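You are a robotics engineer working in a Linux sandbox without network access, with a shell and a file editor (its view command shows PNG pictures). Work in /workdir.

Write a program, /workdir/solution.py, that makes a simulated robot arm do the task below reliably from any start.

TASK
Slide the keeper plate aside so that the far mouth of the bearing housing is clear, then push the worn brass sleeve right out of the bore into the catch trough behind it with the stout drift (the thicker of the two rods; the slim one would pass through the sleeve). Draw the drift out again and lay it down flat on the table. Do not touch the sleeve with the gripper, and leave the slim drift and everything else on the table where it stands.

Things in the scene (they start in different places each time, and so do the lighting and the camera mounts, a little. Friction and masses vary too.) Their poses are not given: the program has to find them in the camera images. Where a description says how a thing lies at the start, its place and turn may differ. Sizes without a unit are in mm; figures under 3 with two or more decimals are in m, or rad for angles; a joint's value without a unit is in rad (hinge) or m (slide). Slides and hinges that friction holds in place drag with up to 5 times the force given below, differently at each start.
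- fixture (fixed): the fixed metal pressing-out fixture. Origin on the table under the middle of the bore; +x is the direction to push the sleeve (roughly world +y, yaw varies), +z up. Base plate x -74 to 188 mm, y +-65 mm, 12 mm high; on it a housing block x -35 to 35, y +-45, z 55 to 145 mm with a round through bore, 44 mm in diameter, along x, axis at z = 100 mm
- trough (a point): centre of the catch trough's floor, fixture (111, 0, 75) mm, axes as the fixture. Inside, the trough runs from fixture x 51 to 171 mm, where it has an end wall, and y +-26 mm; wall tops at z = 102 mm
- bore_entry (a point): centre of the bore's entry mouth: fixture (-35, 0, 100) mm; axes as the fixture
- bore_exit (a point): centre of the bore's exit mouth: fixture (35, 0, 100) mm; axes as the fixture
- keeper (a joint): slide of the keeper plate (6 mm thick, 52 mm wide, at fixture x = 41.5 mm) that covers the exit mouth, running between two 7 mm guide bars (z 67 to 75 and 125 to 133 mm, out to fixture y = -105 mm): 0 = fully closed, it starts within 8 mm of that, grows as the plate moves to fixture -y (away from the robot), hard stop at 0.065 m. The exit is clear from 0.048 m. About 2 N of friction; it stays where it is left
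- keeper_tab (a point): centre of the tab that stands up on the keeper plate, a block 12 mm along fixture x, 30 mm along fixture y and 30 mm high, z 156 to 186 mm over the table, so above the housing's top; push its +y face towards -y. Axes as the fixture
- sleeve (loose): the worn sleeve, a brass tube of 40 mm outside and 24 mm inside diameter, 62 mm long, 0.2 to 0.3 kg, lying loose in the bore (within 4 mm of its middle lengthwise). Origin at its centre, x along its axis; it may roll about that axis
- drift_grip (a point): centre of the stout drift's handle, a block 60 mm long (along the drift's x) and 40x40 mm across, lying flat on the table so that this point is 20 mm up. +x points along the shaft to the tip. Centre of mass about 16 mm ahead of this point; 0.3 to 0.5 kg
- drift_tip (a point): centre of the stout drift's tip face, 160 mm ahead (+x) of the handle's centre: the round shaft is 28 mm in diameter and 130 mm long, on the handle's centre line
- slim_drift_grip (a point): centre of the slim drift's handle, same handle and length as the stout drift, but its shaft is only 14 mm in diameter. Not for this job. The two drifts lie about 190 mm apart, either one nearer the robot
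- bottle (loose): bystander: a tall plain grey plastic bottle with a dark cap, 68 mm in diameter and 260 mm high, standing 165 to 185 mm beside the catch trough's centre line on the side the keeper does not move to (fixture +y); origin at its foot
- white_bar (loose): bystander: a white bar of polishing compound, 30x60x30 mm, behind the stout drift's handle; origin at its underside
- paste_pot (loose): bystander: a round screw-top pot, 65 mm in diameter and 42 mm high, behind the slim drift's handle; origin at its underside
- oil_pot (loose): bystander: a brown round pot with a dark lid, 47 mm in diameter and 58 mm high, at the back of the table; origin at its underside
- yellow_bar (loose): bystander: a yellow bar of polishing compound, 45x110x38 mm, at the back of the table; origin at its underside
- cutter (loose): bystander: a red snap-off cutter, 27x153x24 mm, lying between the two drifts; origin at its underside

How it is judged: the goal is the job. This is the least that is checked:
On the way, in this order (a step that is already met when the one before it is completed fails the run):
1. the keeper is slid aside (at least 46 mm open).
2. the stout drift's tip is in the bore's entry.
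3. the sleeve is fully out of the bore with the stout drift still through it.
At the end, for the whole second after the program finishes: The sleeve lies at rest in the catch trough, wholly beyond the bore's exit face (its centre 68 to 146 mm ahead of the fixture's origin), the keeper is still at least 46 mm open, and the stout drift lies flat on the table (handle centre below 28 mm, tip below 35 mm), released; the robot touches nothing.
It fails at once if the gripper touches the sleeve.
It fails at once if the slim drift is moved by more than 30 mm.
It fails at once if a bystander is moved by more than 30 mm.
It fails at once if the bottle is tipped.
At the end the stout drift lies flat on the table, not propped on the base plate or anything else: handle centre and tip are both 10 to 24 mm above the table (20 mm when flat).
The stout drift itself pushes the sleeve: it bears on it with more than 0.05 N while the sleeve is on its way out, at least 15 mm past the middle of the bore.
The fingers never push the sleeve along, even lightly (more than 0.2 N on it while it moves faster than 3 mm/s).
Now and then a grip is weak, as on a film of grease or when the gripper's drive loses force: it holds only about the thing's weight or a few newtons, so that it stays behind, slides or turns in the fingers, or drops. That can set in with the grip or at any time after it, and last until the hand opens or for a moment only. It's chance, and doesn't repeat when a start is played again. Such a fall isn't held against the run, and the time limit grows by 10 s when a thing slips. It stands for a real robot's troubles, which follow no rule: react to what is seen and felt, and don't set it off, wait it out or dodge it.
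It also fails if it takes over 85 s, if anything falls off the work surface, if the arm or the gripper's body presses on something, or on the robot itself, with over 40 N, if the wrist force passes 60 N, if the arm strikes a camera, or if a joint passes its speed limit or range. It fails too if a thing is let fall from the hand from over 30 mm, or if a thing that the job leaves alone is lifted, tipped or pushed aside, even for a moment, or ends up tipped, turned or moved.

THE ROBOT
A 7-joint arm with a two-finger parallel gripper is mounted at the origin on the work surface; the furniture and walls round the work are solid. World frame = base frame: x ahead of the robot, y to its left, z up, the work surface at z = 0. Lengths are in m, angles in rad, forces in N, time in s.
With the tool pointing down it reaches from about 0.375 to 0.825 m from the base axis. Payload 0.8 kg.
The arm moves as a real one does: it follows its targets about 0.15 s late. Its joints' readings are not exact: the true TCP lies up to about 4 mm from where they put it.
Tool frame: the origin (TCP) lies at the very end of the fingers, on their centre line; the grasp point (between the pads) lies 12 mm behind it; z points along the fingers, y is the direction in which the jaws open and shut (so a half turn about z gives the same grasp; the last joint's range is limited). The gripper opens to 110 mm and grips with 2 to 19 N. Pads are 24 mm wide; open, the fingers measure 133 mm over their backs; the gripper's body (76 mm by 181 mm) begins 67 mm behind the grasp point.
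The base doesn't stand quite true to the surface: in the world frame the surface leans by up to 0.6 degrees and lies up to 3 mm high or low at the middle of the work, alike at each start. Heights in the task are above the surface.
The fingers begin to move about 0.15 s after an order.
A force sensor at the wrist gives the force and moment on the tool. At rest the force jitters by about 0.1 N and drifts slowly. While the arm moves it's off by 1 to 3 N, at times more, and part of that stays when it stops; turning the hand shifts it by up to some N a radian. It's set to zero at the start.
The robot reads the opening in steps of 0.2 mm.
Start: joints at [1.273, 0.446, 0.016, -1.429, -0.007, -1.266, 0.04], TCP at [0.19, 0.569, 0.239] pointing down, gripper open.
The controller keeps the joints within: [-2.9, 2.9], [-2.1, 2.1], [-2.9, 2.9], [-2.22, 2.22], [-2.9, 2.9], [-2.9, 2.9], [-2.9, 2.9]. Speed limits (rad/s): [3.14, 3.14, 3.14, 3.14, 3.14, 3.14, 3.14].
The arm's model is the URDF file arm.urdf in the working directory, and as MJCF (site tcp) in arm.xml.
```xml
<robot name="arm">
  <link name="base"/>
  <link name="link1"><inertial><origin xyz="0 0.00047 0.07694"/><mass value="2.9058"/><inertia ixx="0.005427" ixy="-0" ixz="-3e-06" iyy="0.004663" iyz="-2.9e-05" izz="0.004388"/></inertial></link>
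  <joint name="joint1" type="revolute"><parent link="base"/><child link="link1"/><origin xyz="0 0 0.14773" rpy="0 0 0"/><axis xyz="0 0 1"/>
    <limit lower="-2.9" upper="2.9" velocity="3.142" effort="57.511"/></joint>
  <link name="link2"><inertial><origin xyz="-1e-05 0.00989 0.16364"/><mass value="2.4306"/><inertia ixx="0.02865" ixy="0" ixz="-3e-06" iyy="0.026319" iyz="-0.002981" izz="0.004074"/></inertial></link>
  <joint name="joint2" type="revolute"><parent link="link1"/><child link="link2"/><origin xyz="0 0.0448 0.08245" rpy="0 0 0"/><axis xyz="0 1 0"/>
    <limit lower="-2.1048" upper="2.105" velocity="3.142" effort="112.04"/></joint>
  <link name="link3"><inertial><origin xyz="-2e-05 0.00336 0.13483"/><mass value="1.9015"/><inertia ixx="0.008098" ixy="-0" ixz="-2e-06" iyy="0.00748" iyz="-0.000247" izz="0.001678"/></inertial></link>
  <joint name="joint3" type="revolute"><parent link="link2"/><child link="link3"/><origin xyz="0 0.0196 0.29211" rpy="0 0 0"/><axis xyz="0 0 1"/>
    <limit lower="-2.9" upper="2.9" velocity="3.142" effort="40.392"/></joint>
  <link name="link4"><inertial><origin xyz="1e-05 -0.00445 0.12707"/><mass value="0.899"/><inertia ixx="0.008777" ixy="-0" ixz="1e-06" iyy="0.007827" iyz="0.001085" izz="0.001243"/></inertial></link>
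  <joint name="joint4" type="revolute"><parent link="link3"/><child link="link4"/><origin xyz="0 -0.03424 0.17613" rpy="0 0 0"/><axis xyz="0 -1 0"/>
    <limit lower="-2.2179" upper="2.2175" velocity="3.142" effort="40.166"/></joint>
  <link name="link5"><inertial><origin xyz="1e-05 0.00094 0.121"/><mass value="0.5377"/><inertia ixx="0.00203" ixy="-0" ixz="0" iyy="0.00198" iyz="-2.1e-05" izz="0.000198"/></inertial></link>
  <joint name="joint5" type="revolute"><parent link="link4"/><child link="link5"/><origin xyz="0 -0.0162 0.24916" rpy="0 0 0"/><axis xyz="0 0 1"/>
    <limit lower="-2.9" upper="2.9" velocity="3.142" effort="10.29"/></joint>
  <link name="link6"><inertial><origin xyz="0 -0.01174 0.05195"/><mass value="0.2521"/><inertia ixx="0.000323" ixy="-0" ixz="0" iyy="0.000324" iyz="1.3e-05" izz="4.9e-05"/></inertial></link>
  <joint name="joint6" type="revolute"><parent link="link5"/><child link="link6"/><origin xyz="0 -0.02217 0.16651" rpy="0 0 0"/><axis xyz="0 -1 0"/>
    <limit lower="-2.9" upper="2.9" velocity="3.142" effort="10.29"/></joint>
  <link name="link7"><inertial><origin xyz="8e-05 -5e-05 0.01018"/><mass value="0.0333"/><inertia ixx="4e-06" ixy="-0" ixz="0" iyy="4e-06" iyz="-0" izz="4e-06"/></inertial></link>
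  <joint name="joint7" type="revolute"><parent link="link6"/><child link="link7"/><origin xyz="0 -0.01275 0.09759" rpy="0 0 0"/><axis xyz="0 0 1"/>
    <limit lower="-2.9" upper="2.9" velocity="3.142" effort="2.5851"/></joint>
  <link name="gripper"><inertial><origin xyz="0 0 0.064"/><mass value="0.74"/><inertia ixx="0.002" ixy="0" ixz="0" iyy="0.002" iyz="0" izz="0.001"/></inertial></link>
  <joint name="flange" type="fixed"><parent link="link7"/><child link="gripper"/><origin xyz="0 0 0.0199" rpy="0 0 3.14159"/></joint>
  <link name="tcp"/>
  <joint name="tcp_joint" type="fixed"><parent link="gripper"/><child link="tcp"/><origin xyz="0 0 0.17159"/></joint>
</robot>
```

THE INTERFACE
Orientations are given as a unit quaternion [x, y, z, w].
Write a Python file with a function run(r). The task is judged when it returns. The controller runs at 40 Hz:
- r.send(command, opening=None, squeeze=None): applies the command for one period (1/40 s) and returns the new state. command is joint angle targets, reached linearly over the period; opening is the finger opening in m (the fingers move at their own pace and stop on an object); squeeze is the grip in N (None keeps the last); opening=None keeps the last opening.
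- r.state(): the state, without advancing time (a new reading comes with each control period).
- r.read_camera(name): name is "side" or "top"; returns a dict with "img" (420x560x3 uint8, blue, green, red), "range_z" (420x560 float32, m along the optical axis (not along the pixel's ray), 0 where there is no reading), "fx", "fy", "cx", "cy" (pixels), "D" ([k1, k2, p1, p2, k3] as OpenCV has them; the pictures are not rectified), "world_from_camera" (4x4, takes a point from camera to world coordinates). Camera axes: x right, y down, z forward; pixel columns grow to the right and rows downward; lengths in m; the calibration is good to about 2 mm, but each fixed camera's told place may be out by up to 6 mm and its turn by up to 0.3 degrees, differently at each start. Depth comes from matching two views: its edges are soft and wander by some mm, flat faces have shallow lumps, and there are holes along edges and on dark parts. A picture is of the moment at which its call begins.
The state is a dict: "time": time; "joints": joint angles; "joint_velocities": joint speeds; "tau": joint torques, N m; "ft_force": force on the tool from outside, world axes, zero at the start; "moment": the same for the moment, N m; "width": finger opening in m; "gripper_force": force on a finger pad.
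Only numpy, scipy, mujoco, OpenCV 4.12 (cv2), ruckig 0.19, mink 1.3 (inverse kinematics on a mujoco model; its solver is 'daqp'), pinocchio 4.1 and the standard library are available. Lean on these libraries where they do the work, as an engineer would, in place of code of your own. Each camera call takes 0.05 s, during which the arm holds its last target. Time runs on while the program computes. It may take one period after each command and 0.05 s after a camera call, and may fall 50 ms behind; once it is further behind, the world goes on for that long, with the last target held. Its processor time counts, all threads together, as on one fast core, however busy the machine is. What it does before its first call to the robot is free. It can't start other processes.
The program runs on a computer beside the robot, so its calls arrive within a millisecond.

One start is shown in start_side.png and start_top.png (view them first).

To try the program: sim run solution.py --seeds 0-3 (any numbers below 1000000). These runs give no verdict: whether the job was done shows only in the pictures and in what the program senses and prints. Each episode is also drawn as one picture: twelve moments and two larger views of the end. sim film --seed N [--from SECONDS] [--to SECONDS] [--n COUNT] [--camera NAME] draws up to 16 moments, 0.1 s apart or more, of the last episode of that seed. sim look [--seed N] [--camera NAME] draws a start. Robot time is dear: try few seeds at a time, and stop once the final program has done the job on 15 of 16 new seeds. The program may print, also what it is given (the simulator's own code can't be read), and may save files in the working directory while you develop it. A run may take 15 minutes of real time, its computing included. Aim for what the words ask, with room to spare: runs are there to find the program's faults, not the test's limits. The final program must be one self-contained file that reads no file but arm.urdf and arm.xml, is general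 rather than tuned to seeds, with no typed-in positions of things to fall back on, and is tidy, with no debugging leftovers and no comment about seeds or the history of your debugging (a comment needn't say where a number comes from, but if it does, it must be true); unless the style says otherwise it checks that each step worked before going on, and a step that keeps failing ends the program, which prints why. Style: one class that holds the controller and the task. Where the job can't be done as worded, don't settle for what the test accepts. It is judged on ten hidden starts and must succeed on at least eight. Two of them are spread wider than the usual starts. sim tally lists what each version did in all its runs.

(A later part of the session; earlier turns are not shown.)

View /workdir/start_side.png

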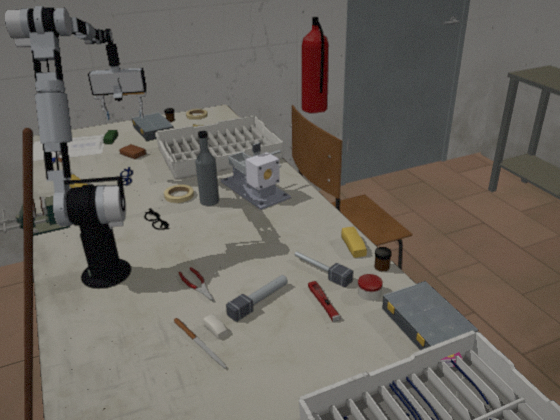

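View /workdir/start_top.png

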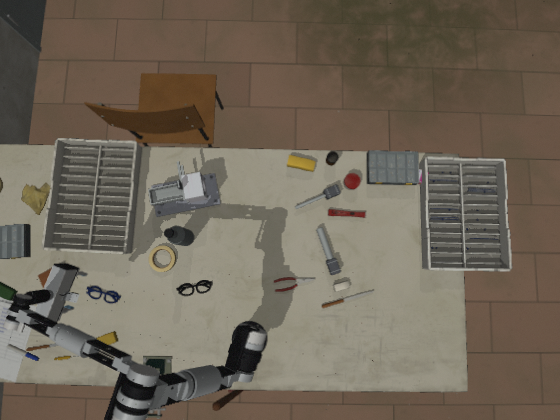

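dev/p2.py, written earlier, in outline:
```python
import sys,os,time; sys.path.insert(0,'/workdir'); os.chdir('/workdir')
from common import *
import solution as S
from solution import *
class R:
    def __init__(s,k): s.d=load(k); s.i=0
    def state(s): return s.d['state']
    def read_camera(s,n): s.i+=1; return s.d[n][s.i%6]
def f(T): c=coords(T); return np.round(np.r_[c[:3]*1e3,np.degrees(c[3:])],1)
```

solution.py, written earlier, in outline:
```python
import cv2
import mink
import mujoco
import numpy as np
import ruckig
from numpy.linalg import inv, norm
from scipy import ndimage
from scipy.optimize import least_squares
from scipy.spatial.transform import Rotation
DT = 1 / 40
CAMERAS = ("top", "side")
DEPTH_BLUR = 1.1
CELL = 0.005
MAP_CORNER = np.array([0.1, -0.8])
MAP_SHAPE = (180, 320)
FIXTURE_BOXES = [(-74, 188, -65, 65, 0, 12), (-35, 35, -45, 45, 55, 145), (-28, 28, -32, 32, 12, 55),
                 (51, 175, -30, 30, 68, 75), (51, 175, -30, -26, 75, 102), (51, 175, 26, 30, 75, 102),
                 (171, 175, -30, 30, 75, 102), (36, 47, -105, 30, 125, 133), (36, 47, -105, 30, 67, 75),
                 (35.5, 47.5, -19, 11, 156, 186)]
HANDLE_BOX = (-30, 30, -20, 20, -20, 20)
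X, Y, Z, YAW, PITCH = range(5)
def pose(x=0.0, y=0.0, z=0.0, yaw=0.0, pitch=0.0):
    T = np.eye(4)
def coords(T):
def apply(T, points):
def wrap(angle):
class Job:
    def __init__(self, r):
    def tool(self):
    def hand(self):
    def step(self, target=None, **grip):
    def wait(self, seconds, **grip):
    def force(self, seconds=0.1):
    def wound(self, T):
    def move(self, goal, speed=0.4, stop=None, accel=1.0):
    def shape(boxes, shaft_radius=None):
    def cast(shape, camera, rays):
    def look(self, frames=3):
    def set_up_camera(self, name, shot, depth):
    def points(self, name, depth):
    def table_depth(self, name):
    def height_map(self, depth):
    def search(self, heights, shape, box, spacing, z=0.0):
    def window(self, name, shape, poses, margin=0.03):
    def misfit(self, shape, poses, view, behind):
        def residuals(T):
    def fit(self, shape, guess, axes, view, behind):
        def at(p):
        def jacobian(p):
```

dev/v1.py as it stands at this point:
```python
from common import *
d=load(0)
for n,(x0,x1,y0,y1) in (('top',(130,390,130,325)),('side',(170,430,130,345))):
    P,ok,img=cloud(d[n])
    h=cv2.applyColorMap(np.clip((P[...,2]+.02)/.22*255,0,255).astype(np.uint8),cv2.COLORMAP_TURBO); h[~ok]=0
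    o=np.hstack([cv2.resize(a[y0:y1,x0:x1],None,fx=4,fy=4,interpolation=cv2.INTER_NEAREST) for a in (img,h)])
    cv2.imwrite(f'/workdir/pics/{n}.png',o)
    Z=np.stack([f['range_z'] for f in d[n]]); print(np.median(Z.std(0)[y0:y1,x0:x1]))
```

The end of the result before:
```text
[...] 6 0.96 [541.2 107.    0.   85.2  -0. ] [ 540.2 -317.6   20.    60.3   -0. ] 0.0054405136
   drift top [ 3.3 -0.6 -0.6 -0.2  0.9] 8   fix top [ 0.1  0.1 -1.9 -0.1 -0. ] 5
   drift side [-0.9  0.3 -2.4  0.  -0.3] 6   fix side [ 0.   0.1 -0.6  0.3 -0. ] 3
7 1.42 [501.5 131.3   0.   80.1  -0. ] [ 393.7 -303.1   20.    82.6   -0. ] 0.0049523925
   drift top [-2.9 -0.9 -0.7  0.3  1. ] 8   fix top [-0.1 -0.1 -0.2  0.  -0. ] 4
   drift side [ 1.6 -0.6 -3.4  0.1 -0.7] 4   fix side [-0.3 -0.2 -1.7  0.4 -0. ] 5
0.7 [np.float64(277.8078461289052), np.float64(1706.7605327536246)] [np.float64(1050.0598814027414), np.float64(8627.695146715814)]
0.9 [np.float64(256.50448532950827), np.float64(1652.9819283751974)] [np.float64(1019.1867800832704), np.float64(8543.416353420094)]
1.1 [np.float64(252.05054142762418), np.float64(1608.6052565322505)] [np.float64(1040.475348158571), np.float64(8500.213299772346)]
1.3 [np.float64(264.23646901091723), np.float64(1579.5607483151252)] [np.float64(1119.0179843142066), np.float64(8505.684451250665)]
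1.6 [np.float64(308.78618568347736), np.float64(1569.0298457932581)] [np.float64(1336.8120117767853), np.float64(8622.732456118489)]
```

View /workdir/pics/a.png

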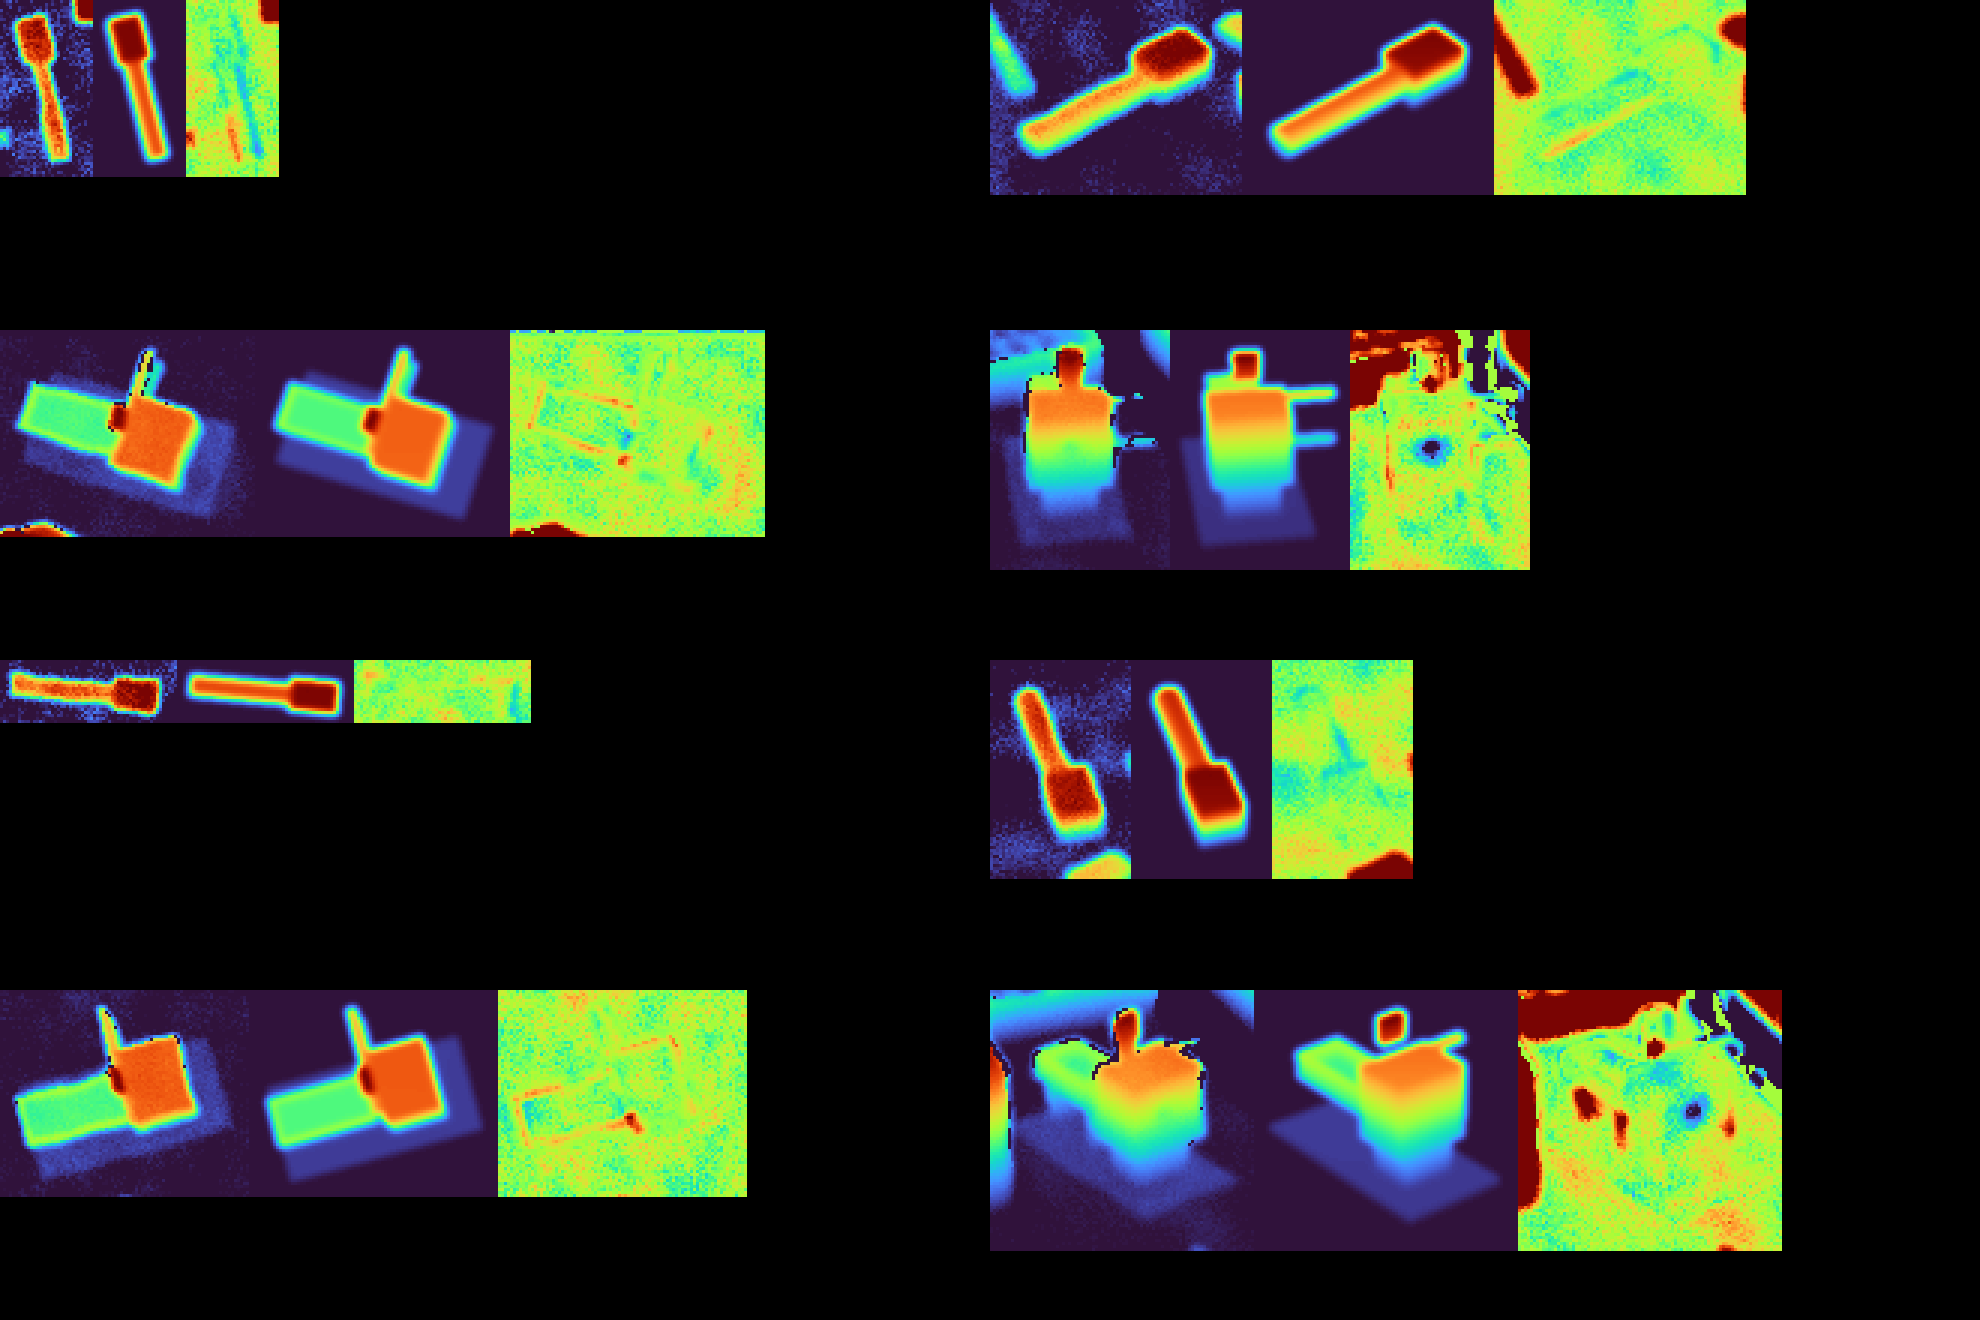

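```bash
cd /workdir; cat > dev/e1.py <<'E'
import sys,pickle; sys.path.insert(0,'/workdir')
from solution import *
def f(T): c=coords(T); return np.round(np.r_[c[:3]*1e3,np.degrees(c[3:])],1)
def run(r):
    np.set_printoptions(suppress=True,precision=2,linewidth=200)
    j=Job(r); j.survey(); F=j.fixture; print(j.r.state()['time'],f(F),f(j.drift))
    def rep(s=''): print(s,round(j.state['time'],2),f(inv(F)@j.target)[:3],f(inv(F)@j.hand()),j.state['ft_force']@F[:3,:3],j.state['moment']@F[:3,:3],round(j.state['width'],4),round(j.state['gripper_force'],1))
    def touch(goal,d,thr,v,every=4):
        j.wait(.3); rep('pre'); f0=j.force(); n=[0]
        def stop():
            g=-(j.state['ft_force']-f0)@(F[:3,:3]@d); n[0]+=1
            if n[0]%every==0 or g>thr-3: rep('   ')
            return g>thr
        j.move(goal,v,stop)
        for i in range(4): j.wait(.05); rep('  post')
    j.step(opening=0,squeeze=10)
    j.move(pose(0,0,.08)@j.target); j.move(F@pose(-.005,0,.32)); j.move(F@pose(-.005,0,.165))
    touch(F@pose(-.005,0,.13),[0,0,1*-1],4,.02,8)
    z=(inv(F)@j.hand())[2,3]
    j.move(F@pose(.005,-.004,z+.02))
    touch(F@pose(.04,-.004,z+.02),[1,0,0],4,.02,8)
    j.move(F@pose(0.005,0,z+.02)); j.move(F@pose(0.005,.045,z+.02)); j.move(F@pose(0.0415,.045,z+.02))
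    touch(F@pose(.0415,-.06,z+.02),[0,-1,0],16,.025,8)
    j.move(F@pose(.0415,-.02,z+.02));j.move(F@pose(.0415,-.02,z+.08))
    G=j.drift@pose(.014,0,-.014)
    j.step(opening=.066); j.move(pose(0,0,.2)@G); j.wait(.3); V={'k':(j.look(),j.hand())}; j.move(G); j.wait(.3); rep('grasp')
    j.step(opening=0,squeeze=19)
    for i in range(8): j.wait(.1); rep()
    hold=inv(j.hand())@j.drift
    j.move(pose(0,0,.08)@G); j.wait(.4); rep('lifted'); V['l']=(j.look(),j.hand())
    j.move(F@pose(-.225,0,.1)@inv(hold));j.wait(.4); rep('standoff'); V['s']=(j.look(),j.hand()); j.wait(2); rep('standoff'); V['s2']=(j.look(),j.hand())
    I={n:r.read_camera(n)['img'] for n in CAMERAS}
    pickle.dump(dict(V=V,I=I,hold=hold,F=F,mount=j.mount,rays=j.rays,view=j.view,drift=j.drift,q=j.state['joints']),open('/workdir/data/e1.pkl','wb'))
E
sim run dev/e1.py --seeds 2-2 --film; ls pics
```

```text
seed 2: ran (26.47 s, 0.27 s of it while the program computed)
  peaks (forces smoothed over 0.04 s; joint_speed as a share of its limit): {'wrist_N': 27.56, 'joint_speed': 0.45}
  printed:
    0.7667 [544.1  86.7   0.   76.1  -0. ] [ 545.3 -261.4   20.   103.5   -0. ]
    pre 4.79 [ -5.   0. 165.] [ -5.   -0.8 166.3  -0.   -0. ] [ 0.11 -0.43  0.11] [-0.    0.01 -0.  ] 0.0005 0.0
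        5.09 [ -5.   0. 162.] [ -5.4  -0.4 164.7  -0.1  -0. ] [-0.06 -0.48 -0.1 ] [ 0.01 -0.    0.  ] 0.0005 0.0
        5.29 [ -5.   0. 158.] [ -5.5  -0.2 160.9  -0.1   0. ] [ 0.15  0.14 -0.06] [-0.01 -0.    0.01] 0.0005 0.0
        5.49 [ -5.   0. 154.] [ -5.5  -0.1 156.9  -0.1   0. ] [0.06 0.2  0.14] [-0.01  0.    0.01] 0.0005 0.0
        5.69 [ -5.   0. 150.] [ -5.    0.  152.9  -0.   -0. ] [ 0.11 -0.21  0.1 ] [-0.   -0.01  0.  ] 0.0005 0.0
        5.89 [ -5.   0. 146.] [ -5.    0.  148.9  -0.   -0. ] [-0.35 -0.16  0.4 ] [0.01 0.   0.01] 0.0005 0.0
        6.09 [ -5.   0. 142.] [ -5.   0. 145.  -0.  -0.] [0.06 1.56 8.01] [ 0.22 -0.09 -0.  ] 0.0005 5.6
      post 6.14 [ -5.   0. 142.] [ -4.9   0.  144.9   0.   -0. ] [-0.84  3.57 10.41] [0.66 0.11 0.02] 0.0005 5.5
      post 6.19 [ -5.   0. 142.] [ -5.   -0.  144.9  -0.   -0. ] [-1.2   5.07 11.3 ] [0.98 0.19 0.04] 0.0005 5.6
      post 6.24 [ -5.   0. 142.] [ -5.   -0.  144.9   0.   -0. ] [-1.51  5.73 13.49] [1.12 0.23 0.03] 0.0005 6.7
      post 6.29 [ -5.   0. 142.] [ -5.   -0.  144.9   0.   -0. ] [-1.59  6.41 14.45] [1.24 0.25 0.03] 0.0005 7.1
    pre 7.07 [  5.   -4.  164.9] [  4.4  -3.6 163.7  -0.    0. ] [-0.29 -0.03  0.03] [ 0.01 -0.02 -0.01] 0.0005 0.0
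        7.37 [  8.   -4.  164.9] [  5.6  -3.9 164.8  -0.    0. ] [0.07 0.46 0.04] [ 0.    0.01 -0.01] 0.0005 0.0
        7.57 [ 12.   -4.  164.9] [  9.2  -4.1 166.4   0.   -0.1] [-0.16  0.23  0.21] [-0.    0.   -0.01] 0.0005 0.0
        7.77 [ 16.   -4.  164.9] [ 13.3  -4.2 166.8   0.   -0.1] [-0.09  0.25 -0.25] [0.   0.01 0.  ] 0.0005 0.0
        7.97 [ 20.   -4.  164.9] [ 17.2  -4.  165.5   0.   -0. ] [-0.43 -0.26  0.19] [-0.01 -0.02  0.  ] 0.0005 0.0
        8.12 [ 23.   -4.  164.9] [ 19.7  -4.  165.1  -0.    0. ] [-2.18  0.17  1.26] [ 0.02  0.36 -0.01] 0.0005 1.0
        8.14 [ 23.5  -4.  164.9] [ 19.7  -4.  165.1  -0.    0.1] [-3.62  0.44  2.03] [ 0.06  0.62 -0.02] 0.0005 1.9
        8.17 [ 24.   -4.  164.9] [ 19.7  -4.  165.1  -0.    0.1] [-5.03  0.44  2.4 ] [ 0.1   0.78 -0.02] 0.0005 2.4
      post 8.22 [ 24.   -4.  164.9] [ 19.8  -4.  165.1  -0.1   0.2] [-7.11  1.15  3.5 ] [ 0.19  1.17 -0.01] 0.0005 3.5
      post 8.27 [ 24.   -4.  164.9] [ 19.8  -4.  165.1  -0.1   0.3] [-7.94  1.72  4.08] [ 0.24  1.34 -0.  ] 0.0005 4.0
      post 8.32 [ 24.   -4.  164.9] [ 19.8  -4.  165.1  -0.1   0.3] [-8.45  1.71  4.28] [0.29 1.39 0.01] 0.0005 4.2
      post 8.37 [ 24.   -4.  164.9] [ 19.8  -4.  165.1  -0.1   0.3] [-8.4   2.02  4.44] [0.31 1.39 0.01] 0.0005 4.2
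    pre 10.24 [ 41.5  45.  164.9] [ 41.6  45.4 164.8   0.   -0. ] [-0.27 -0.25 -0.05] [-0.    0.01 -0.  ] 0.0005 0.0
        10.54 [ 41.5  41.4 164.9] [ 42.1  44.7 164.9   0.   -0. ] [-0.3  -0.02 -0.33] [ 0.01  0.01 -0.01] 0.0005 0.0
        10.74 [ 41.5  36.4 164.9] [ 43.3  40.9 164.9   0.1  -0. ] [ 0.2  -0.2  -0.29] [ 0.01 -0.01  0.01] 0.0005 0.0
        10.94 [ 41.5  31.4 164.9] [ 42.5  35.5 164.8   0.1  -0. ] [-0.43 -0.13 -0.14] [0.   0.01 0.  ] 0.0005 0.0
        11.14 [ 41.5  26.4 164.9] [ 41.9  30.2 164.9   0.   -0. ] [ 0.06  0.04 -0.22] [ 0.    0.01 -0.01] 0.0005 0.0
        11.34 [ 41.5  21.4 164.9] [ 41.7  25.1 164.9   0.   -0. ] [-0.29  0.1  -0.18] [-0.   -0.01 -0.  ] 0.0005 0.0
        11.54 [ 41.5  16.4 164.9] [ 41.7  21.5 164.9  -0.    0. ] [-0.52  5.9   4.87] [ 1.1   0.05 -0.07] 0.0005 3.0
        11.74 [ 41.5  11.4 164.9] [ 41.7  18.5 164.9   0.    0.1] [-1.08  8.69  6.86] [ 1.53  0.24 -0.09] 0.0005 4.4
        11.94 [ 41.5   6.4 164.9] [ 41.7  13.5 164.9   0.    0.1] [-1.57  8.4   6.88] [ 1.52  0.24 -0.08] 0.0005 4.4
        12.14 [ 41.5   1.4 164.9] [ 41.7   8.5 164.9   0.    0.1] [-1.16  8.72  6.01] [ 1.53  0.27 -0.08] 0.0005 4.4
        12.34 [ 41.5  -3.6 164.9] [ 41.7   3.5 164.9   0.    0.1] [-1.59  8.34  6.48] [ 1.52  0.27 -0.08] 0.0005 4.4
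        12.54 [ 41.5  -8.6 164.9] [ 41.7  -1.5 164.8   0.    0.1] [-1.63  8.69  6.31] [ 1.52  0.29 -0.09] 0.0005 4.4
        12.74 [ 41.5 -13.6 164.9] [ 41.7  -6.5 164.8   0.    0.1] [-1.39  8.55  6.6 ] [ 1.53  0.29 -0.1 ] 0.0005 4.4
        12.94 [ 41.5 -18.6 164.9] [ 41.7 -11.5 164.8   0.    0.1] [-1.8   8.73  6.57] [ 1.52  0.29 -0.1 ] 0.0005 4.4
        13.14 [ 41.5 -23.6 164.9] [ 41.6 -16.5 164.8   0.    0.1] [-1.7   8.68  6.55] [ 1.52  0.29 -0.09] 0.0005 4.4
        13.34 [ 41.5 -28.6 164.9] [ 41.7 -21.5 164.8   0.    0.1] [-1.78  8.54  6.08] [ 1.52  0.32 -0.09] 0.0005 4.4
        13.54 [ 41.5 -33.6 164.9] [ 41.6 -26.5 164.8   0.    0.1] [-1.65  9.26  6.26] [ 1.51  0.33 -0.08] 0.0005 4.4
        13.74 [ 41.5 -38.6 164.9] [ 41.6 -31.5 164.8   0.    0.1] [-2.02  8.6   5.55] [ 1.51  0.33 -0.09] 0.0005 4.4
        13.94 [ 41.5 -43.6 164.9] [ 41.6 -36.5 164.8   0.    0.1] [-1.6   8.45  5.87] [ 1.51  0.31 -0.1 ] 0.0005 4.4
        14.07 [ 41.5 -46.7 164.9] [ 41.6 -38.8 164.8   0.    0.1] [-1.47 12.97  9.21] [ 2.25  0.28 -0.1 ] 0.0005 6.6
        14.09 [ 41.5 -47.4 164.9] [ 41.6 -38.8 164.8   0.    0.1] [-1.96 14.52 10.14] [ 2.52  0.37 -0.14] 0.0005 7.4
        14.12 [ 41.5 -48.  164.9] [ 41.6 -38.8 164.8   0.    0.2] [-1.94 16.18 10.83] [ 2.77  0.41 -0.14] 0.0005 8.2
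      post 14.17 [ 41.5 -48.  164.9] [ 41.6 -38.8 164.8   0.    0.2] [-2.54 18.7  13.18] [ 3.26  0.51 -0.16] 0.0005 9.7
      post 14.22 [ 41.5 -48.  164.9] [ 41.6 -38.8 164.8   0.1   0.2] [-2.88 21.15 14.42] [ 3.63  0.59 -0.18] 0.0005 10.8
      post 14.27 [ 41.5 -48.  164.9] [ 41.6 -38.8 164.8   0.1   0.3] [-3.12 22.25 15.11] [ 3.78  0.66 -0.17] 0.0005 11.3
      post 14.32 [ 41.5 -48.  164.9] [ 41.6 -38.8 164.8   0.1   0.3] [-3.13 22.42 15.37] [ 3.84  0.69 -0.18] 0.0005 11.4
    grasp 18.92 [-325.2  -78.6    6. ] [-326.   -79.4    7.2   27.5    0.1] [0.48 0.13 0.09] [0.   0.02 0.01] 0.0661 0.0
     19.04 [-325.2  -78.6    6. ] [-325.4  -79.2    6.9   27.5    0.1] [ 0.42 -0.03  0.  ] [-0.01  0.    0.  ] 0.0661 0.0
     19.14 [-325.2  -78.6    6. ] [-325.3  -78.9    6.4   27.5    0. ] [ 0.41  0.13 -0.14] [ 0.01  0.   -0.01] 0.0603 0.0
     19.24 [-325.2  -78.6    6. ] [-325.4  -78.6    6.1   27.5    0. ] [-1.02  1.76  0.19] [ 0.17  0.14 -0.05] 0.0471 0.3
     19.34 [-325.2  -78.6    6. ] [-325.3  -78.7    6.1   27.5    0. ] [ 0.6  -0.38  0.99] [-0.03  0.01  0.01] 0.04 19.0
     19.44 [-325.2  -78.6    6. ] [-325.3  -78.7    6.1   27.5    0. ] [ 0.53 -0.56  0.77] [-0.01  0.01  0.  ] 0.04 19.0
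     19.54 [-325.2  -78.6    6. ] [-325.3  -78.7    6.    27.5    0. ] [ 0.95 -0.27  0.87] [-0.    0.   -0.01] 0.04 19.0
     19.64 [-325.2  -78.6    6. ] [-325.3  -78.7    6.1   27.5    0. ] [ 0.78 -0.21  0.68] [-0.02  0.02  0.01] 0.04 19.0
     19.74 [-325.2  -78.6    6. ] [-325.3  -78.7    6.1   27.5    0. ] [ 0.6  -0.09  0.88] [-0.03  0.    0.  ] 0.04 19.0
    lifted 20.87 [-325.2  -78.6   86. ] [-324.8  -77.9   84.9   27.5   -0.1] [-0.09 -0.08 -4.08] [-0.01  0.01  0.01] 0.04 19.0
    standoff 22.47 [-211.2    0.    86.1] [-211.6   -0.9   86.6   -0.     0. ] [-0.52 -0.21 -4.2 ] [ 0.01 -0.02 -0.01] 0.04 19.0
    standoff 24.77 [-211.2    0.    86.1] [-210.9   -0.    86.1    0.     0. ] [-0.49  0.06 -3.69] [-0.01  0.   -0.02] 0.04 19.0
seed 2 drawn, picture: /workdir/pics/film_10_2.png
1 run
a.png
b.png
film_10_2.png
side.png
top.png
```

View /workdir/pics/film_10_2.png

```bash
cd /workdir; cat > dev/p3.py <<'E'
from p2 import *
np.set_printoptions(suppress=True)
d=pickle.load(open('data/e1.pkl','rb')); j=Job(R(2)); j.mount=d['mount']; j.rays=d['rays']; ims=[]
tab={n:j.table_depth(n) for n in CAMERAS}
for k in('l','s','s2'):
    v,h=d['V'][k]; g=h@d['hold']; b=d['view'] if k!='l' else tab
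    for n in (('top',),('side',),CAMERAS):
        T,c=j.fit(j.stout_shape,g,[0,1,2,4],{m:v[m] for m in n},b); print(k,n,f(inv(g)@T),f(inv(g)@T@pose(.16)))
    ims.append(show(j))
A=cv2.resize(np.vstack(ims[:2]),None,fx=3,fy=3,interpolation=0)
B=np.hstack([cv2.resize(d['I']['top'][140:290,170:335],None,fx=6,fy=6),cv2.resize(d['I']['side'][110:260,210:375],None,fx=6,fy=6)])
cv2.imwrite('pics/a.png',np.vstack([A,B]))
print(np.nanstd((d['V']['s2'][0]['top']-d['view']['top'])[250:280,200:230]),np.nanstd((d['V']['s2'][0]['top']-d['V']['s'][0]['top'])[250:280,200:230]), [np.std(ndimage.gaussian_filter(np.nan_to_num(d['V']['s2'][0]['top']-b['top']),3)[240:270,310:340]) for b in (d['view'],tab)])
E
python dev/p3.py; sim film --seed 2 --from 5.5 --to 14.3 --n 4
```

View /workdir/pics/a.png

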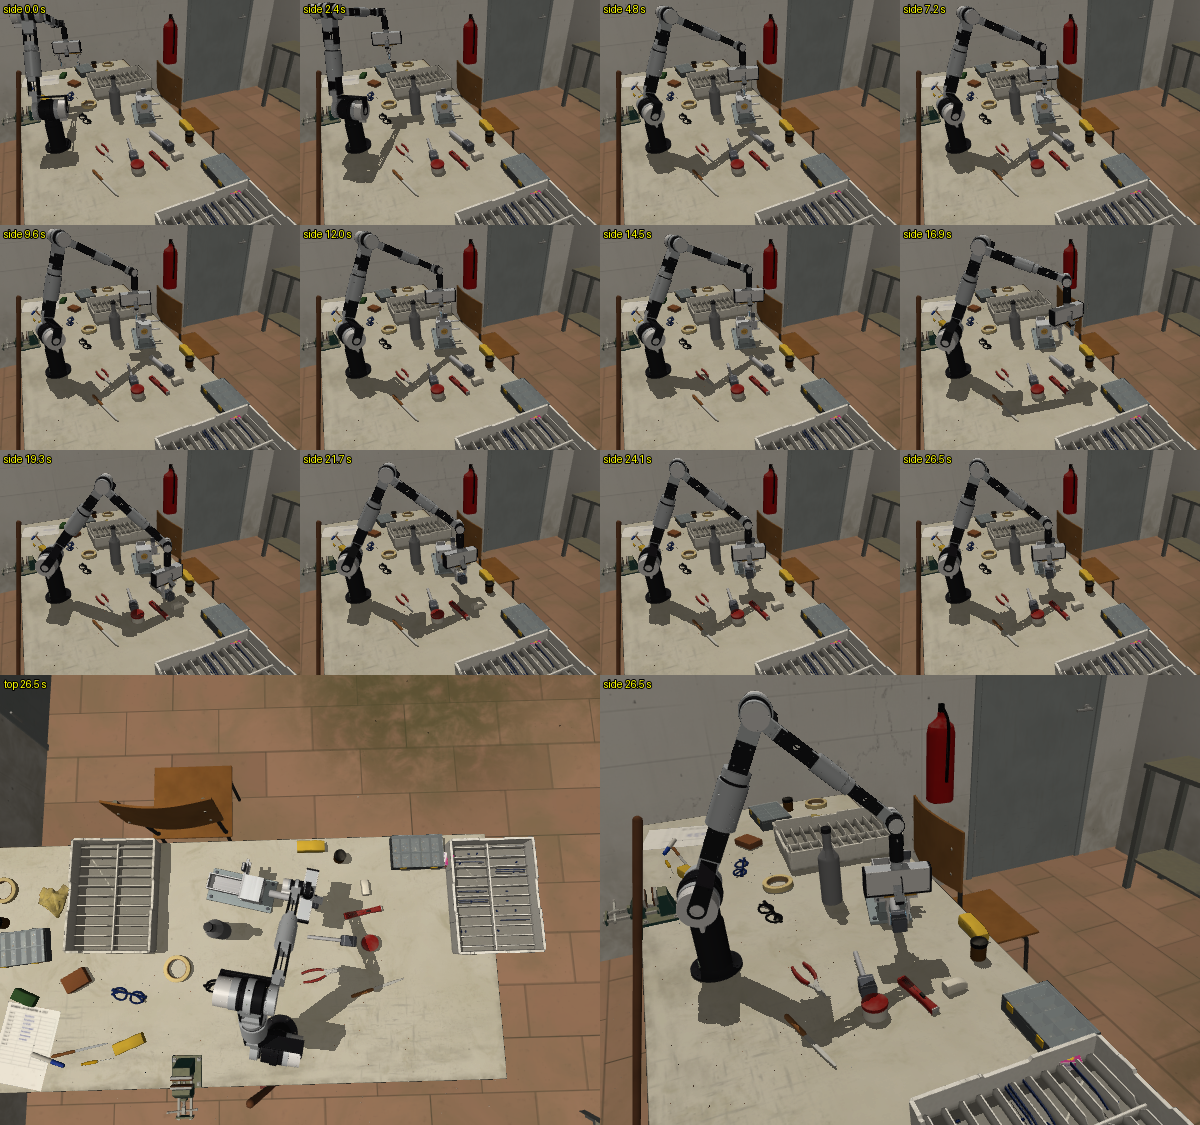

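```text
l ('top',) [ 22.1   6.2 141.7   0.   48.4] [128.2   6.2  21.9   0.   48.4]
l ('side',) [-0.  -0.4  1.1 -0.  -2.2] [159.9  -0.4   7.3  -0.   -2.2]
l ('top', 'side') [ 0.8 -1.4  0.6  0.  -1.4] [160.7  -1.4   4.6   0.   -1.4]
s ('top',) [14.7  3.2 99.   0.  31.5] [151.1   3.2  15.4   0.   31.5]
s ('side',) [  0.4  -0.1   3.3  -0.  -22.1] [148.7  -0.1  63.5  -0.  -22.1]
s ('top', 'side') [ 1.4 -0.8  0.9  0.  -2.5] [161.2  -0.8   7.9   0.   -2.5]
s2 ('top',) [ 16.1   5.1 118.1  -0.   38.7] [140.9   5.1  18.   -0.   38.7]
s2 ('side',) [  1.   -0.9   3.4   0.  -20.8] [150.6  -0.9  60.1   0.  -20.8]
s2 ('top', 'side') [ 2.  -1.3  1.   0.  -3.2] [161.7  -1.3   9.9   0.   -3.2]
0.1760137005360964 0.013672185919329255 [np.float64(0.000617426942096206), np.float64(0.009199109728637606)]
picture: /workdir/pics/part_0_2.png
```

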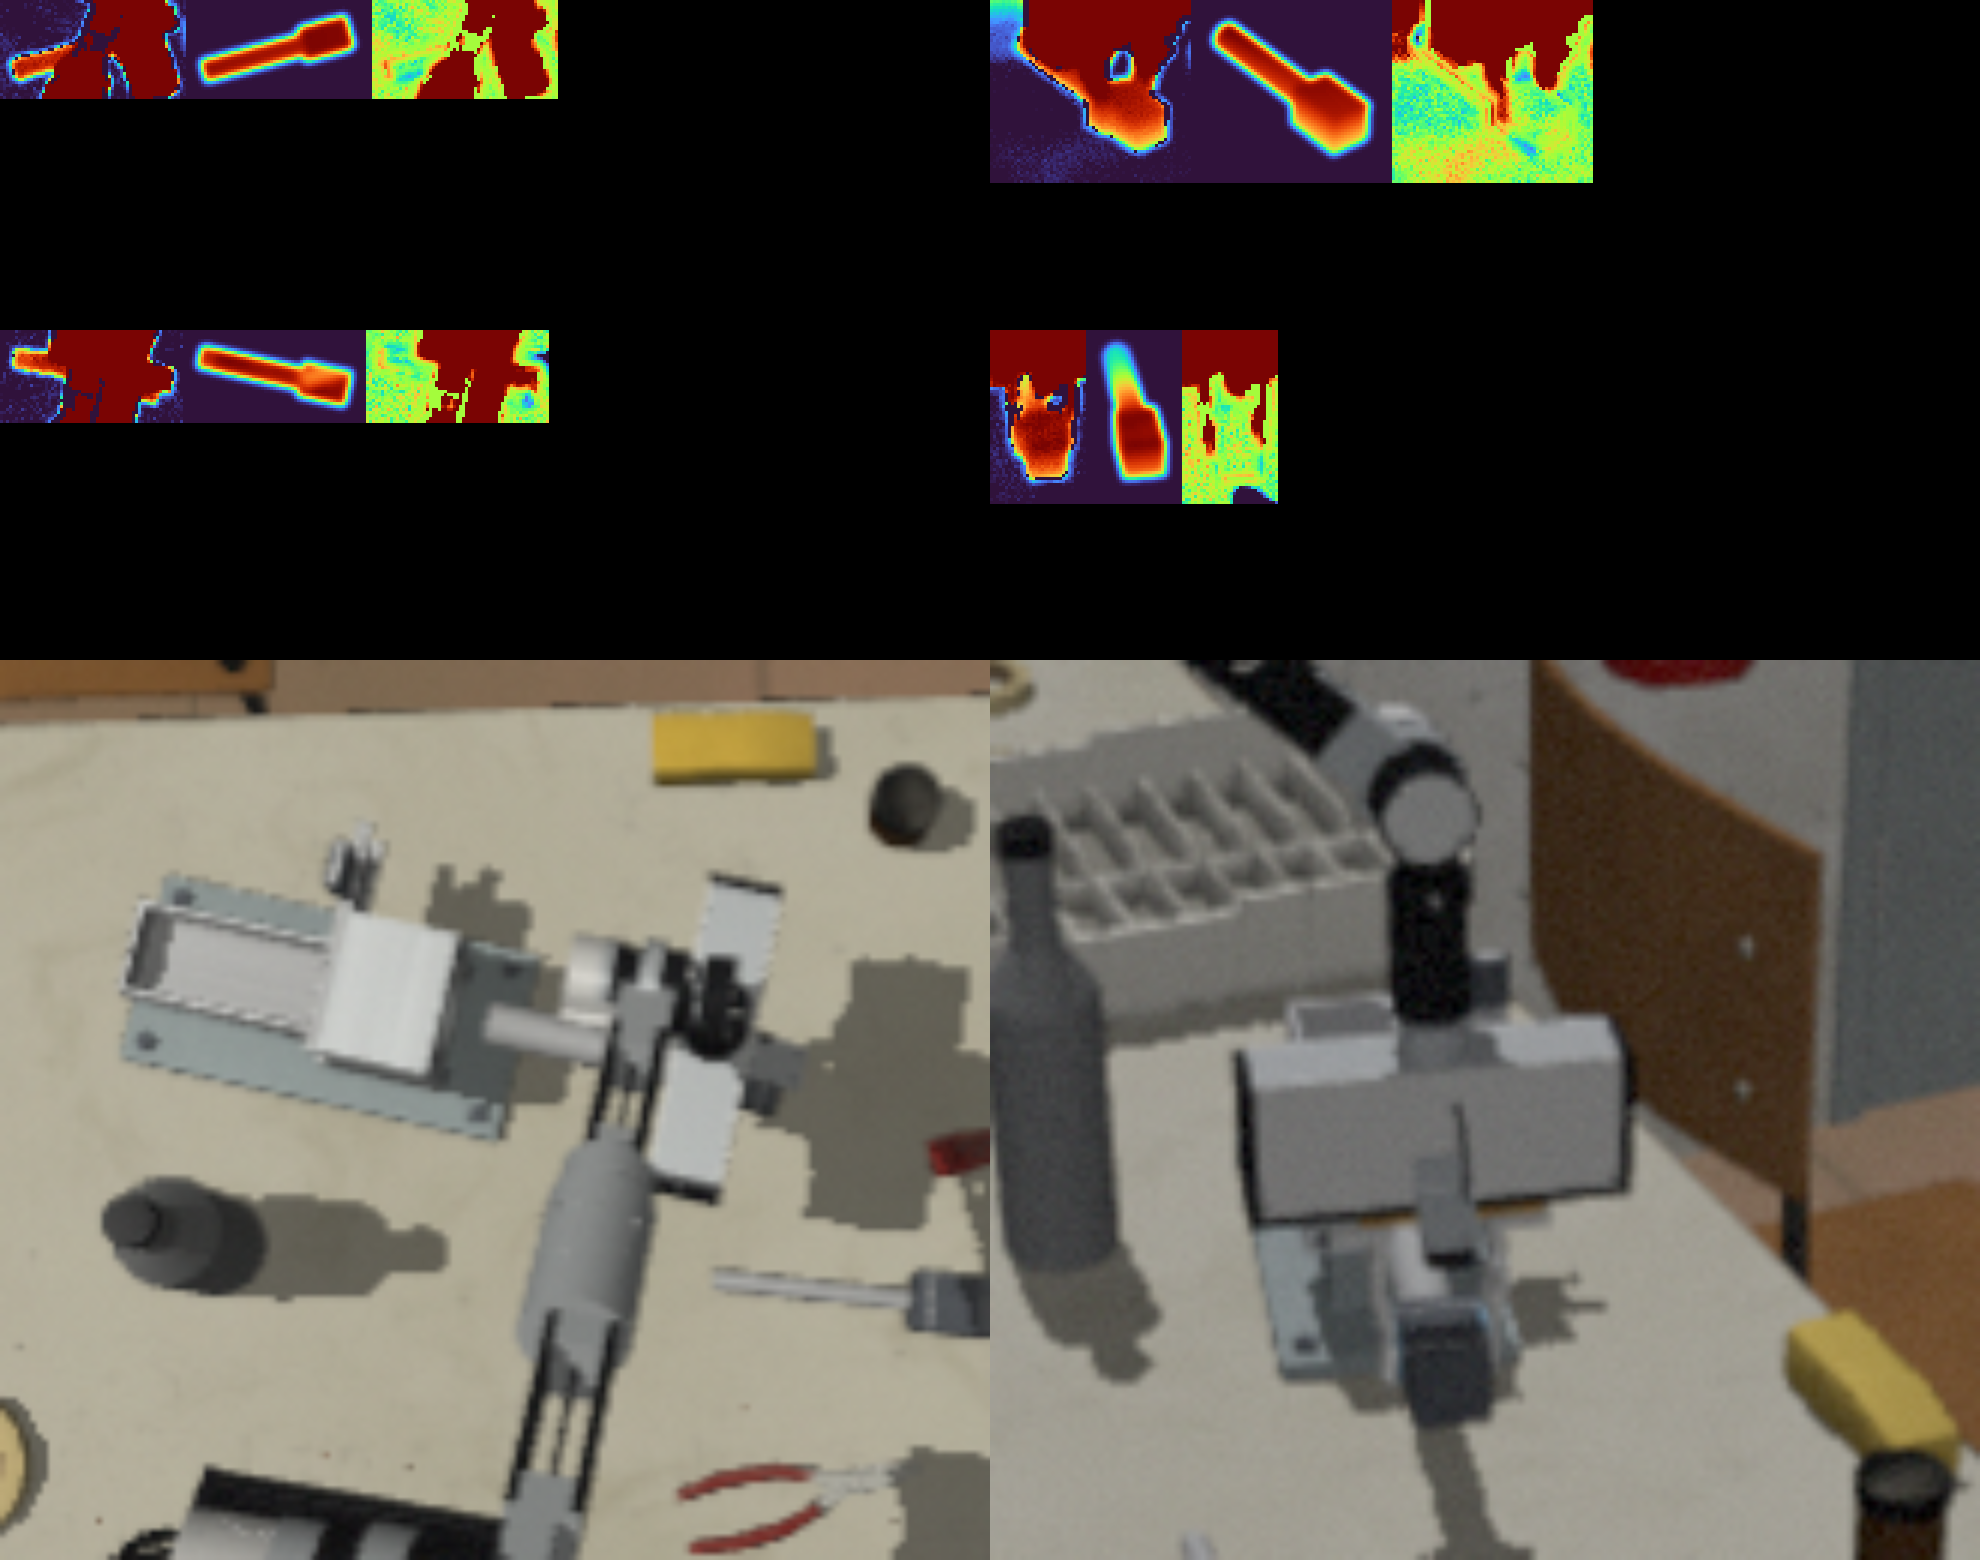

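```bash
cd /workdir; cat > dev/p4.py <<'E'
from p2 import *
d=pickle.load(open('data/e1.pkl','rb')); j=Job(R(2)); j.mount=d['mount']; j.rays=d['rays']; rows=[]
for k in('k','s'):
    v,h=d['V'][k]; row=[]
    for a,b in((0,2),(1,2),(0,1)):
        im=np.zeros((600,640,3),np.uint8);g=lambda x,y:(int(320+x*2000),int((500 if b==2 else 300)-y*2000))
        for t in np.arange(-.15,.26,.05): cv2.line(im,g(t,-1),g(t,1),(60,60,60));cv2.line(im,g(-1,t),g(1,t),(60,60,60))
        for n,c in zip(CAMERAS,((0,255,0),(0,160,255))):
            z=v[n].copy(); z[np.hypot(*np.gradient(z))>.012]=np.nan
            L=apply(inv(h),j.points(n,z).reshape(-1,3)); L=L[(abs(L[:,:2])<.16).all(1)&(L[:,2]>-.04)&(L[:,2]<.22)]
            for q in L: cv2.circle(im,g(q[a],q[b]),1,c,-1)
        row.append(im)
    rows.append(np.hstack(row))
cv2.imwrite('pics/a.png',np.vstack(rows))
E
python dev/p4.py
cat > dev/e2.py <<'E'
import sys,pickle; sys.path.insert(0,'/workdir')
from solution import *
def f(T): c=coords(T); return np.round(np.r_[c[:3]*1e3,np.degrees(c[3:])],1)
def run(r):
    np.set_printoptions(suppress=True,precision=2,linewidth=200)
    j=Job(r); j.survey(); F=j.fixture; j.flip=np.pi
    j.target=j.hand()
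    def touch(a,b,thr=4,v=.02):
        j.move(F@pose(*a)); j.wait(.3); f0=j.force(); d=np.subtract(b,a); d/=norm(d)
        j.move(F@pose(*b),v,lambda: -(j.state['ft_force']-f0)@(F[:3,:3]@d)>thr)
        print(d,f(inv(F)@j.hand()),j.state['ft_force']@F[:3,:3]); p=coords(inv(F)@j.hand()); j.move(F@pose(*(p[:3]-.012*d))); return p
    go=lambda *a:j.move(F@pose(*a))
    j.step(opening=0,squeeze=19)
    j.move(pose(0,0,.08)@j.target); go(-.005,0,.32)
    z=touch((-.005,0,.165),(-.005,0,.13))[2]; h=z+.02
    touch((.005,-.004,h),(.04,-.004,h)); go(0,0,h+.04); go(.08,0,h+.04)
    touch((.08,-.004,h),(.04,-.004,h)); go(.08,.04,h)
    touch((.0415,.04,h),(.0415,-.06,h),15,.03); go(.0415,-.02,h); go(0,.075,h)
    touch((0,.075,z-.021),(0,.04,z-.021)); go(0,.075,h); go(0,-.075,h)
    touch((0,-.075,z-.021),(0,-.04,z-.021)); go(0,-.075,h+.06)
    for n in CAMERAS: cv2.imwrite(f'/workdir/pics/{n}.png',r.read_camera(n)['img'])
E
sim run dev/e2.py --seeds 0-0; sim run dev/e2.py --seeds 2-2
```

View /workdir/pics/a.png

```text
seed 0: ran (28.24 s, 0.32 s of it while the program computed)
  peaks (forces smoothed over 0.04 s; joint_speed as a share of its limit): {'wrist_N': 26.1, 'joint_speed': 0.41}
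  printed:
    [ 0.  0. -1.] [ -5.4  -0.2 145.2  -0.    0. ] [-8.38  0.46  5.54]
    [1. 0. 0.] [ 24.1  -3.9 165.2  -0.    0.1] [-12.18  -0.33   1.82]
    [-1.  0.  0.] [ 59.7  -3.9 165.3   0.   -0.1] [-4.24 -1.24 -1.77]
    [ 0. -1.  0.] [ 41.3 -40.  165.2   0.1   0.2] [-12.79  15.49   8.07]
    [ 0. -1.  0.] [ -0.3  54.9 124.2  -0.1   0. ] [-8.16  4.29  4.19]
    [0. 1. 0.] [ -0.2 -52.2 124.3  -0.   -0. ] [-7.53 -5.8  -3.12]
seed 0 drawn, picture: /workdir/pics/film_11_0.png
1 run
seed 2: ran (28.14 s, 0.34 s of it while the program computed)
  peaks (forces smoothed over 0.04 s; joint_speed as a share of its limit): {'wrist_N': 27.02, 'joint_speed': 0.39}
  printed:
    [ 0.  0. -1.] [ -5.4  -0.1 145.   -0.    0. ] [-0.42  2.27  6.12]
    [1. 0. 0.] [ 19.8  -4.  164.9  -0.    0.1] [-4.79  0.92  1.31]
    [-1.  0.  0.] [ 55.3  -3.9 165.    0.   -0.1] [ 4.06  2.52 -0.97]
    [ 0. -1.  0.] [ 40.8 -38.8 164.9  -0.    0.2] [-2.02 17.45 10.81]
    [ 0. -1.  0.] [  0.   56.1 123.9   0.    0. ] [1.74 6.51 3.77]
    [0. 1. 0.] [ -0. -51. 124.  -0.  -0.] [ 0.24 -2.47 -3.08]
seed 2 drawn, picture: /workdir/pics/film_12_2.png
1 run
```

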